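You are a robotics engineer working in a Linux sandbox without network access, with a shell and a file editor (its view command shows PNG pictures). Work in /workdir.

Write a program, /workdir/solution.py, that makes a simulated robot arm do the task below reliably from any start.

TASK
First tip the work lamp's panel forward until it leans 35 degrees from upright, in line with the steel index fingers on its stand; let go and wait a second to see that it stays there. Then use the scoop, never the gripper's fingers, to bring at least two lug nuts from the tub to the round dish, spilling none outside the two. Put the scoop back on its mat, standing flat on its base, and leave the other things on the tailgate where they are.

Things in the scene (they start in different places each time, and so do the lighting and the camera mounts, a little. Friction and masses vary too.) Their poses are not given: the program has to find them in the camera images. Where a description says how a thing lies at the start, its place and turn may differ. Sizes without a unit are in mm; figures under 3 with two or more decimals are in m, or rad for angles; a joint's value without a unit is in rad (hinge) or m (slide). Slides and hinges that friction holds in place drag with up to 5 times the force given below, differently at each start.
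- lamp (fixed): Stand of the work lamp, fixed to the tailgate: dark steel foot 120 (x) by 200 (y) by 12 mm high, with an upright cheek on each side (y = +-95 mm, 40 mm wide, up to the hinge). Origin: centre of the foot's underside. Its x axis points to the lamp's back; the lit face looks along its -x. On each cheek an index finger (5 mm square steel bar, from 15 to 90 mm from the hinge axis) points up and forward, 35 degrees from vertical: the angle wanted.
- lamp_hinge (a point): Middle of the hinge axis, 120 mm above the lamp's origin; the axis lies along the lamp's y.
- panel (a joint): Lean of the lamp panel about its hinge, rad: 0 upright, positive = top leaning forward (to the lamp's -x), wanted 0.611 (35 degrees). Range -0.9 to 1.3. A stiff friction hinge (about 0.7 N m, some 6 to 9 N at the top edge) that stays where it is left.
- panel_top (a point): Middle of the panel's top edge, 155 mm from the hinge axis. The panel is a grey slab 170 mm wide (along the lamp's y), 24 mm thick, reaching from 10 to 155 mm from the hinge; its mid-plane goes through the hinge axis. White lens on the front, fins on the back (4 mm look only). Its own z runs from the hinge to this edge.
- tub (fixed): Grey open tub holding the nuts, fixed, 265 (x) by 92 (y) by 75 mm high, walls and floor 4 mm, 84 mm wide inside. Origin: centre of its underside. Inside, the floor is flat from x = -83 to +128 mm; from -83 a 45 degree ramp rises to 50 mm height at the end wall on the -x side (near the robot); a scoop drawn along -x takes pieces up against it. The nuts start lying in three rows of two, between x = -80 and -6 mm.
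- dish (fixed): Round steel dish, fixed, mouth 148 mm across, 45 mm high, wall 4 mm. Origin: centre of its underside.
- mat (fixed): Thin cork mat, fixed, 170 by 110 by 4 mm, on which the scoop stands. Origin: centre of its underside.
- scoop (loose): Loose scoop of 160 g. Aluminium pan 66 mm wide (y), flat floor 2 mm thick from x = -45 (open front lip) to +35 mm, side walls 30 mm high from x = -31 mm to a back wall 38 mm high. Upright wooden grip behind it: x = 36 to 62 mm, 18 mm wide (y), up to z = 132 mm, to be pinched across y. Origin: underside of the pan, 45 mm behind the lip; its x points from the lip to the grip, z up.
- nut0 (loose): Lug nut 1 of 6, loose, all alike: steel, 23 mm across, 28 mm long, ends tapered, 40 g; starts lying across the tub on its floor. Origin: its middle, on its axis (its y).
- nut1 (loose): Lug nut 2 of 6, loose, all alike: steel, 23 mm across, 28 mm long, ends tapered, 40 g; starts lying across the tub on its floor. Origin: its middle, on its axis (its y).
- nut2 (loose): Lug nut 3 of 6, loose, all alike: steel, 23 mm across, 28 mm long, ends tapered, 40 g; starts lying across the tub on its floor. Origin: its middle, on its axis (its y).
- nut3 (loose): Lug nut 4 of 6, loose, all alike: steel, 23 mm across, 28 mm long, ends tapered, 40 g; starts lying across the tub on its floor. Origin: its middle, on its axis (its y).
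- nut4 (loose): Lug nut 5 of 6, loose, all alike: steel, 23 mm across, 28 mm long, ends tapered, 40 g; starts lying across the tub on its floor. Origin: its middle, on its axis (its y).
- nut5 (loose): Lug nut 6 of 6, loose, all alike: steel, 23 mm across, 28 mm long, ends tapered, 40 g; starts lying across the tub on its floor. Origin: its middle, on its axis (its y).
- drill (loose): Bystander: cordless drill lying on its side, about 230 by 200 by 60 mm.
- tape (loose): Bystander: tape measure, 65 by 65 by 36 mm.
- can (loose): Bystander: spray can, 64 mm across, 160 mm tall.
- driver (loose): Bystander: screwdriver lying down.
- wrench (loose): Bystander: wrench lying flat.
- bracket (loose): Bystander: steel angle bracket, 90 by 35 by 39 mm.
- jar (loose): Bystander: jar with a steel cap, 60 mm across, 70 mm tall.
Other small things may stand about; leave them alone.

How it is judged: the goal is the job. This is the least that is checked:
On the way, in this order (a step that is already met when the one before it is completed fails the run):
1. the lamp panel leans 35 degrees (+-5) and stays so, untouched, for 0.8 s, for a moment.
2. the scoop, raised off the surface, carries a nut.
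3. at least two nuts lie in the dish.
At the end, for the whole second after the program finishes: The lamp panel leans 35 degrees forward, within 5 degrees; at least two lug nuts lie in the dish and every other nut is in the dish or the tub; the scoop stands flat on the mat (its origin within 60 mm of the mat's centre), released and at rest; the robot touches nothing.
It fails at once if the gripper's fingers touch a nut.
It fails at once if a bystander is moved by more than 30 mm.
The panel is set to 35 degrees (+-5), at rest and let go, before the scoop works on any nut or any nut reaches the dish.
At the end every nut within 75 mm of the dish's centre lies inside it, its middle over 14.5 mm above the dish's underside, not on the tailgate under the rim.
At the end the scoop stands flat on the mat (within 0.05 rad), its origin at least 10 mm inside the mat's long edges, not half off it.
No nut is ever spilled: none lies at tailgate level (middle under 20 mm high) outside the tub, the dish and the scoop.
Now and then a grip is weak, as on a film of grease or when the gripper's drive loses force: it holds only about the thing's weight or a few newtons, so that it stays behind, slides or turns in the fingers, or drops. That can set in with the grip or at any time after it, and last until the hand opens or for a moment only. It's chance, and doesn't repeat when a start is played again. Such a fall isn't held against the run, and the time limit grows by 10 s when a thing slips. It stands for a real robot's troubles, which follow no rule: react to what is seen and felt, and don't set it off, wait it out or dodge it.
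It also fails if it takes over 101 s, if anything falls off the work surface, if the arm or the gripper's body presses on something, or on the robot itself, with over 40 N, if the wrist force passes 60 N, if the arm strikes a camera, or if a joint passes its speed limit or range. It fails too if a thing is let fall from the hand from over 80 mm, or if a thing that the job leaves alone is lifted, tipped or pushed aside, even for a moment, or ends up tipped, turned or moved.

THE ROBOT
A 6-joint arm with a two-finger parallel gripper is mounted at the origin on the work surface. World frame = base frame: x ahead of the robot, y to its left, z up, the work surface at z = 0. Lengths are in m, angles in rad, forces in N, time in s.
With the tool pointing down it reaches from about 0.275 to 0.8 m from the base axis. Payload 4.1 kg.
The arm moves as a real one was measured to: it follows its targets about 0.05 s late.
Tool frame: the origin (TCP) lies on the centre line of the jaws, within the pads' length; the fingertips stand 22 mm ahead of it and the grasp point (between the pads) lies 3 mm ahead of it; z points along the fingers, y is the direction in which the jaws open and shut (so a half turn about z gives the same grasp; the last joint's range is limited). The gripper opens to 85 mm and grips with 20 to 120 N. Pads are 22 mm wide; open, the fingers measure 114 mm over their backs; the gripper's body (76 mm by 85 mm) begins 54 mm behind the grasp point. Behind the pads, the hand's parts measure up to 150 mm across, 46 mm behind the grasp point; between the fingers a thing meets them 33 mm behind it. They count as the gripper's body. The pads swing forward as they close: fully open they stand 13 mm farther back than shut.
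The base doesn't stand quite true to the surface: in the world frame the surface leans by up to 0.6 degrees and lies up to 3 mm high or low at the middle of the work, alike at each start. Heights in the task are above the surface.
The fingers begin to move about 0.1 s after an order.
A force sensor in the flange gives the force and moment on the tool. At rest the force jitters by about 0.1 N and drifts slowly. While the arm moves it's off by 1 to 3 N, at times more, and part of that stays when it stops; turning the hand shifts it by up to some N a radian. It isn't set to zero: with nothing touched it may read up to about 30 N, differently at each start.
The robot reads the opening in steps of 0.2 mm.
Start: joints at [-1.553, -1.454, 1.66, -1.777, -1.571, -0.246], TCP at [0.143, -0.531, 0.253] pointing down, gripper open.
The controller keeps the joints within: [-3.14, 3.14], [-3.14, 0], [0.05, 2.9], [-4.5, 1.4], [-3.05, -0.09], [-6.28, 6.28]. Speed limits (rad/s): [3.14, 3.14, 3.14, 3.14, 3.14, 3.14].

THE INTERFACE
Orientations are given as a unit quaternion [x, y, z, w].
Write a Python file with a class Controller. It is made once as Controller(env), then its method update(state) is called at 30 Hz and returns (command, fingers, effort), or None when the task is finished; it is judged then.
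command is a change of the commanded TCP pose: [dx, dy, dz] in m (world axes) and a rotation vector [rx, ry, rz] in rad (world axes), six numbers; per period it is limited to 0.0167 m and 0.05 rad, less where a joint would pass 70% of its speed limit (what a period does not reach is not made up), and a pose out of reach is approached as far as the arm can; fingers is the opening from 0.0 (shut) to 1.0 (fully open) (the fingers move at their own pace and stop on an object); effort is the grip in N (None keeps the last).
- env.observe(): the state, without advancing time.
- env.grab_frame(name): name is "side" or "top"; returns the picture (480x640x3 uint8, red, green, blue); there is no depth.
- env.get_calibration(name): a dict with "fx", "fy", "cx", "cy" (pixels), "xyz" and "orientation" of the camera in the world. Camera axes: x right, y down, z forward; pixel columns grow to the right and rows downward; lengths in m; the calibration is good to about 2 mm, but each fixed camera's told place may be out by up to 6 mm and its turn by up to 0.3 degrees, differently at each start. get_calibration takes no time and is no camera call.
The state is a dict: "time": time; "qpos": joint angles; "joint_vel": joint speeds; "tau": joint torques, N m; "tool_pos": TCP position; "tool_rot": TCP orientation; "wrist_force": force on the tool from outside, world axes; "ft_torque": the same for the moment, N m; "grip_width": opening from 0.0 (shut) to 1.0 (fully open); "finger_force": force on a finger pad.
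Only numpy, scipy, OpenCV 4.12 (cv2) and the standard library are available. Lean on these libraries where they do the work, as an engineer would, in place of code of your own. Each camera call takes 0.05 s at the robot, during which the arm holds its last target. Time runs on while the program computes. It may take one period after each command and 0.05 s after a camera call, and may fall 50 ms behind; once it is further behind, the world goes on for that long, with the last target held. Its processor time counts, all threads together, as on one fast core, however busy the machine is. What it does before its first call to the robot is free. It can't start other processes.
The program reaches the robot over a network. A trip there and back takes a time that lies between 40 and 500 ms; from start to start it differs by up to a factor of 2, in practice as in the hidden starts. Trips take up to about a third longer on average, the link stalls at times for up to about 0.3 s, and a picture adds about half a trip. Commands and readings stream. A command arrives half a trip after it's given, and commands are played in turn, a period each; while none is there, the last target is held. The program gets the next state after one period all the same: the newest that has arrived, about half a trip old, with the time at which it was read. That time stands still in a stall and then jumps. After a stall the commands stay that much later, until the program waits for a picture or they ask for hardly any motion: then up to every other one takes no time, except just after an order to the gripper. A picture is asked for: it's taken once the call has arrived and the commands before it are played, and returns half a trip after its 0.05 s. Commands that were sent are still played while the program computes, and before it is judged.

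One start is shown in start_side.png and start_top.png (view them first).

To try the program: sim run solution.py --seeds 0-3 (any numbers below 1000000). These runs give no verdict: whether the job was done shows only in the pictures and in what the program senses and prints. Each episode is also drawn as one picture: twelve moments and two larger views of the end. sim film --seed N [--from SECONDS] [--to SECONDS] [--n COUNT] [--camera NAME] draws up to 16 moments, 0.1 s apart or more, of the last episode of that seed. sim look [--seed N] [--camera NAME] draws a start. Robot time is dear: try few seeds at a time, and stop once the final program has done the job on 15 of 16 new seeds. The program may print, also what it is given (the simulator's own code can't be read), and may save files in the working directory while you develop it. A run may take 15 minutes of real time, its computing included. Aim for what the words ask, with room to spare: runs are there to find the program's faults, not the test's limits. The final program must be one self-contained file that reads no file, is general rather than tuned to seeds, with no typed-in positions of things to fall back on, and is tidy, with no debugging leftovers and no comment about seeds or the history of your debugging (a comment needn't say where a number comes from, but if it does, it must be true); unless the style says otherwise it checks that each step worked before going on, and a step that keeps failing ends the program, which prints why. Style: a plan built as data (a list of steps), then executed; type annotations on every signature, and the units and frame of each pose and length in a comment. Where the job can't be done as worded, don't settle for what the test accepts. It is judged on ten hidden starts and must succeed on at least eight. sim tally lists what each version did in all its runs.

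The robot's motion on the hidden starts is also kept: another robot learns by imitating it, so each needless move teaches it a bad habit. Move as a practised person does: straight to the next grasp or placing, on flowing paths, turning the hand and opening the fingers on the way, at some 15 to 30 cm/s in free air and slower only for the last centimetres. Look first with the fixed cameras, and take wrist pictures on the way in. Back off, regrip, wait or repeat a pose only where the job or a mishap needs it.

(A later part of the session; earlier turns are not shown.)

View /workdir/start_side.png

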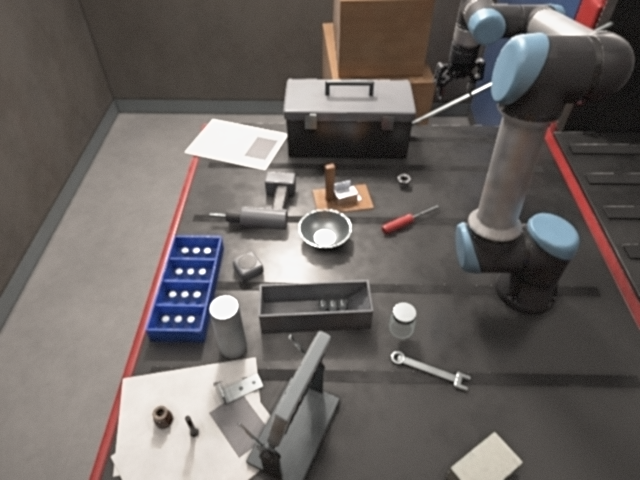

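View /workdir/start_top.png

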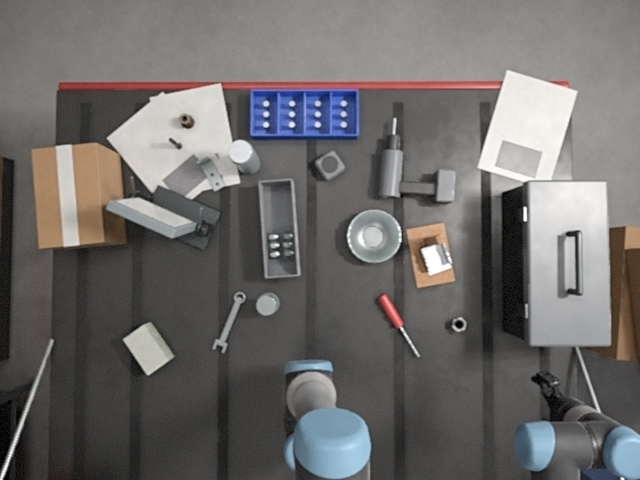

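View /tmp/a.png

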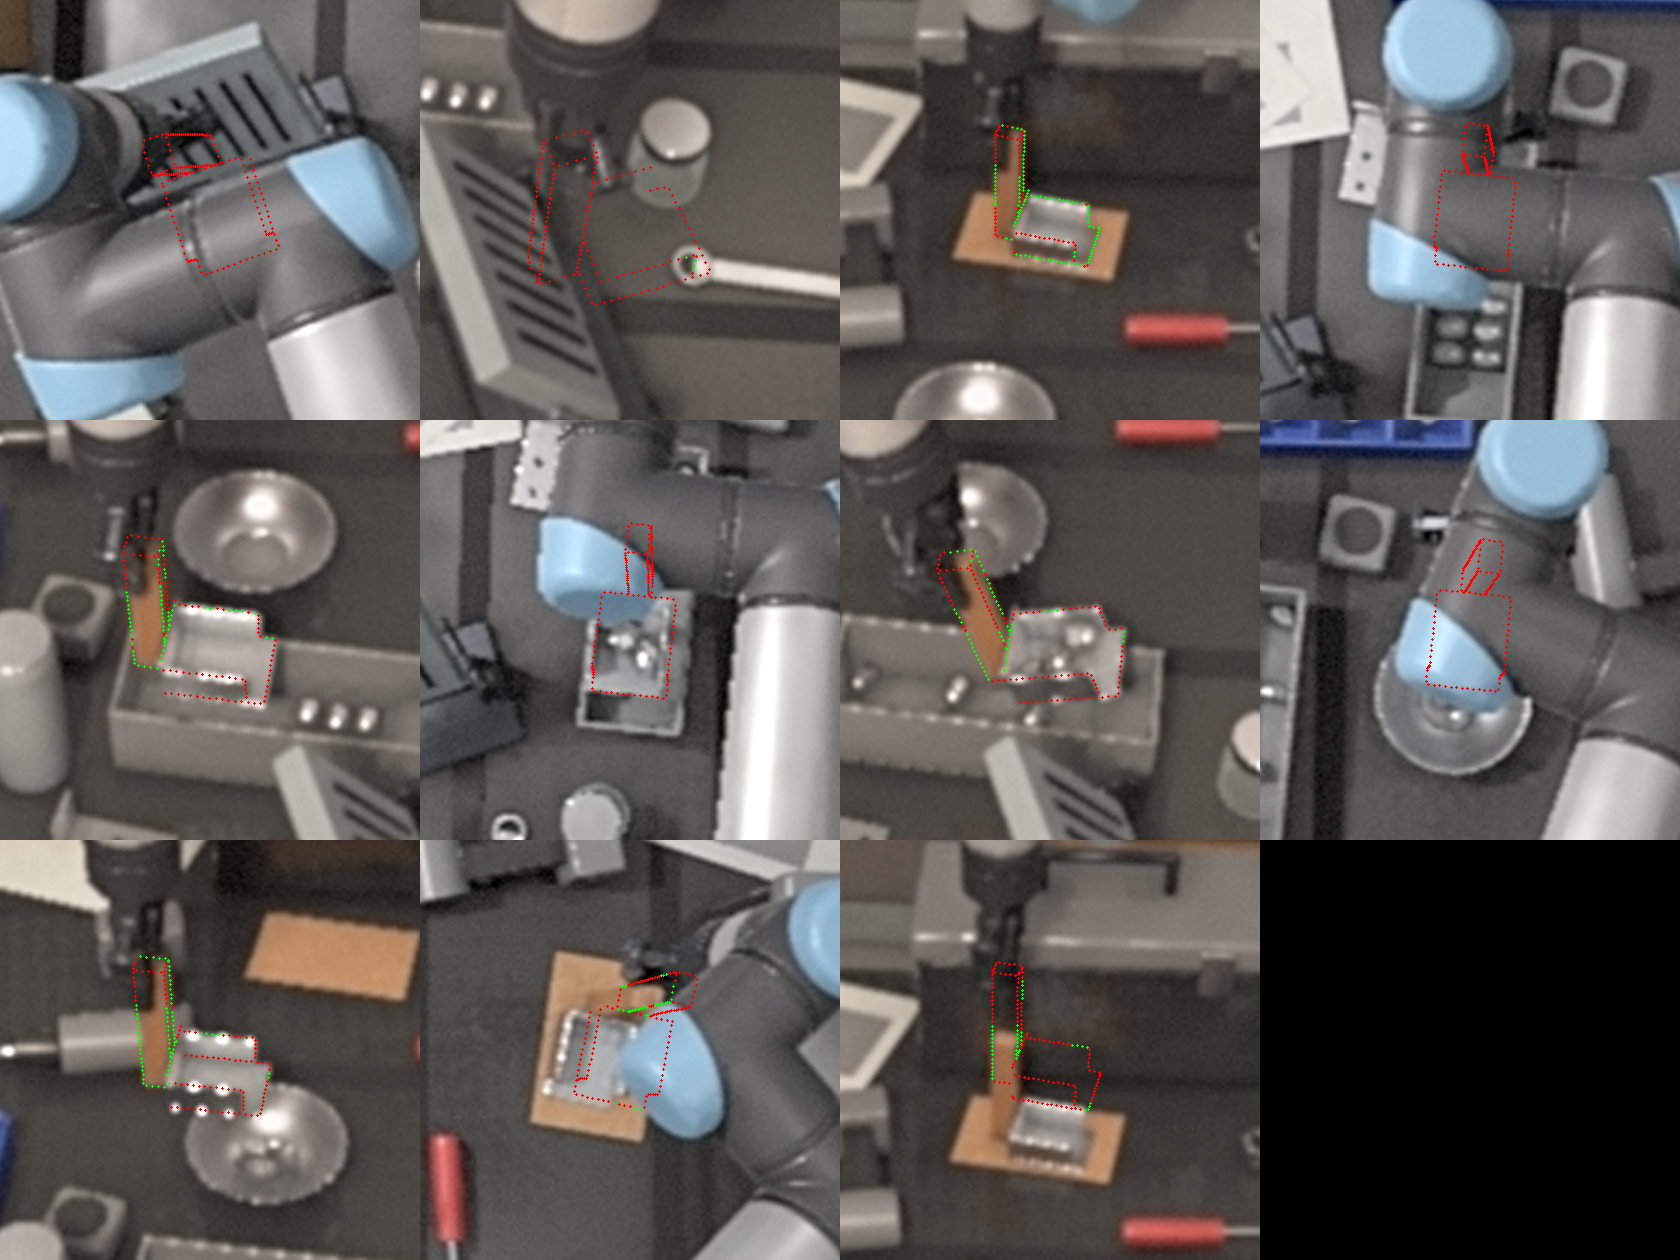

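```bash
cd /workdir/dev; cat > x2.py <<'E'

class Controller:
    def __init__(s, env):
        s.env=env; s.arm=Arm(env.observe()); s.g=s.run()
    def update(s,st):
        s.arm.sense(st); return next(s.g,None)
    def run(s):
        a=s.arm; a.opening=0; R=[]
        P=lambda x,y,z:pose((x,y,z+.022))@HAND_DOWN
        yield from a.move([Via(P(.33,-.37,.28))])
        for x,y,h in ((.37,-.37,.1),(.70,-.13,.1),(.38,-.02,.1),(.57,.47,.32)):
            T=a.target.copy(); T[2,3]=max(T[2,3],h+.022)
            yield from a.move([Via(T),Via(P(x,y,h)),Via(P(x,y,.008),.15)])
            yield from a.hold(.4); f0=a.force
            yield from a.move([Via(P(x,y,-.012),.005)],until=lambda:(a.force-f0)[2]>3)
            yield from a.hold(.4)
            f=(a.force-f0)[2]; print(x,y,f,a.tool[2,3]-.022,a.target[2,3]-.022); R.append((x,y,a.tool[2,3]-.022))
            yield from a.move([Via(P(x,y,.03),.15)])
        R=np.array(R); A=np.c_[np.ones(4),R[:,:2]]; c=np.linalg.lstsq(A,R[:,2],rcond=None)[0]; print(c,A@c-R[:,2])
E
cat p0_head.py p1_geom.py p3_arm.py x2.py > ../exp.py; cd ..; sim run exp.py --seeds 2
```

```text
seed 2: stopped at 19.88 s: the force at the wrist passed 60 N (19.88 s)
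  peaks (forces smoothed over 0.04 s; joint_speed as a share of its limit): {'wrist_N': 60.97, 'joint_speed': 0.3}
  printed:
    0.37 -0.37 20.81219982618439 -6.677662635381706e-05 -0.0008333333333333179
    0.7 -0.13 11.597750693390465 -0.0011979925602046797 -0.001999999999999988
seed 2 drawn, picture: /workdir/pics/film_28_2.png
1 run
```

View /workdir/pics/film_28_2.png

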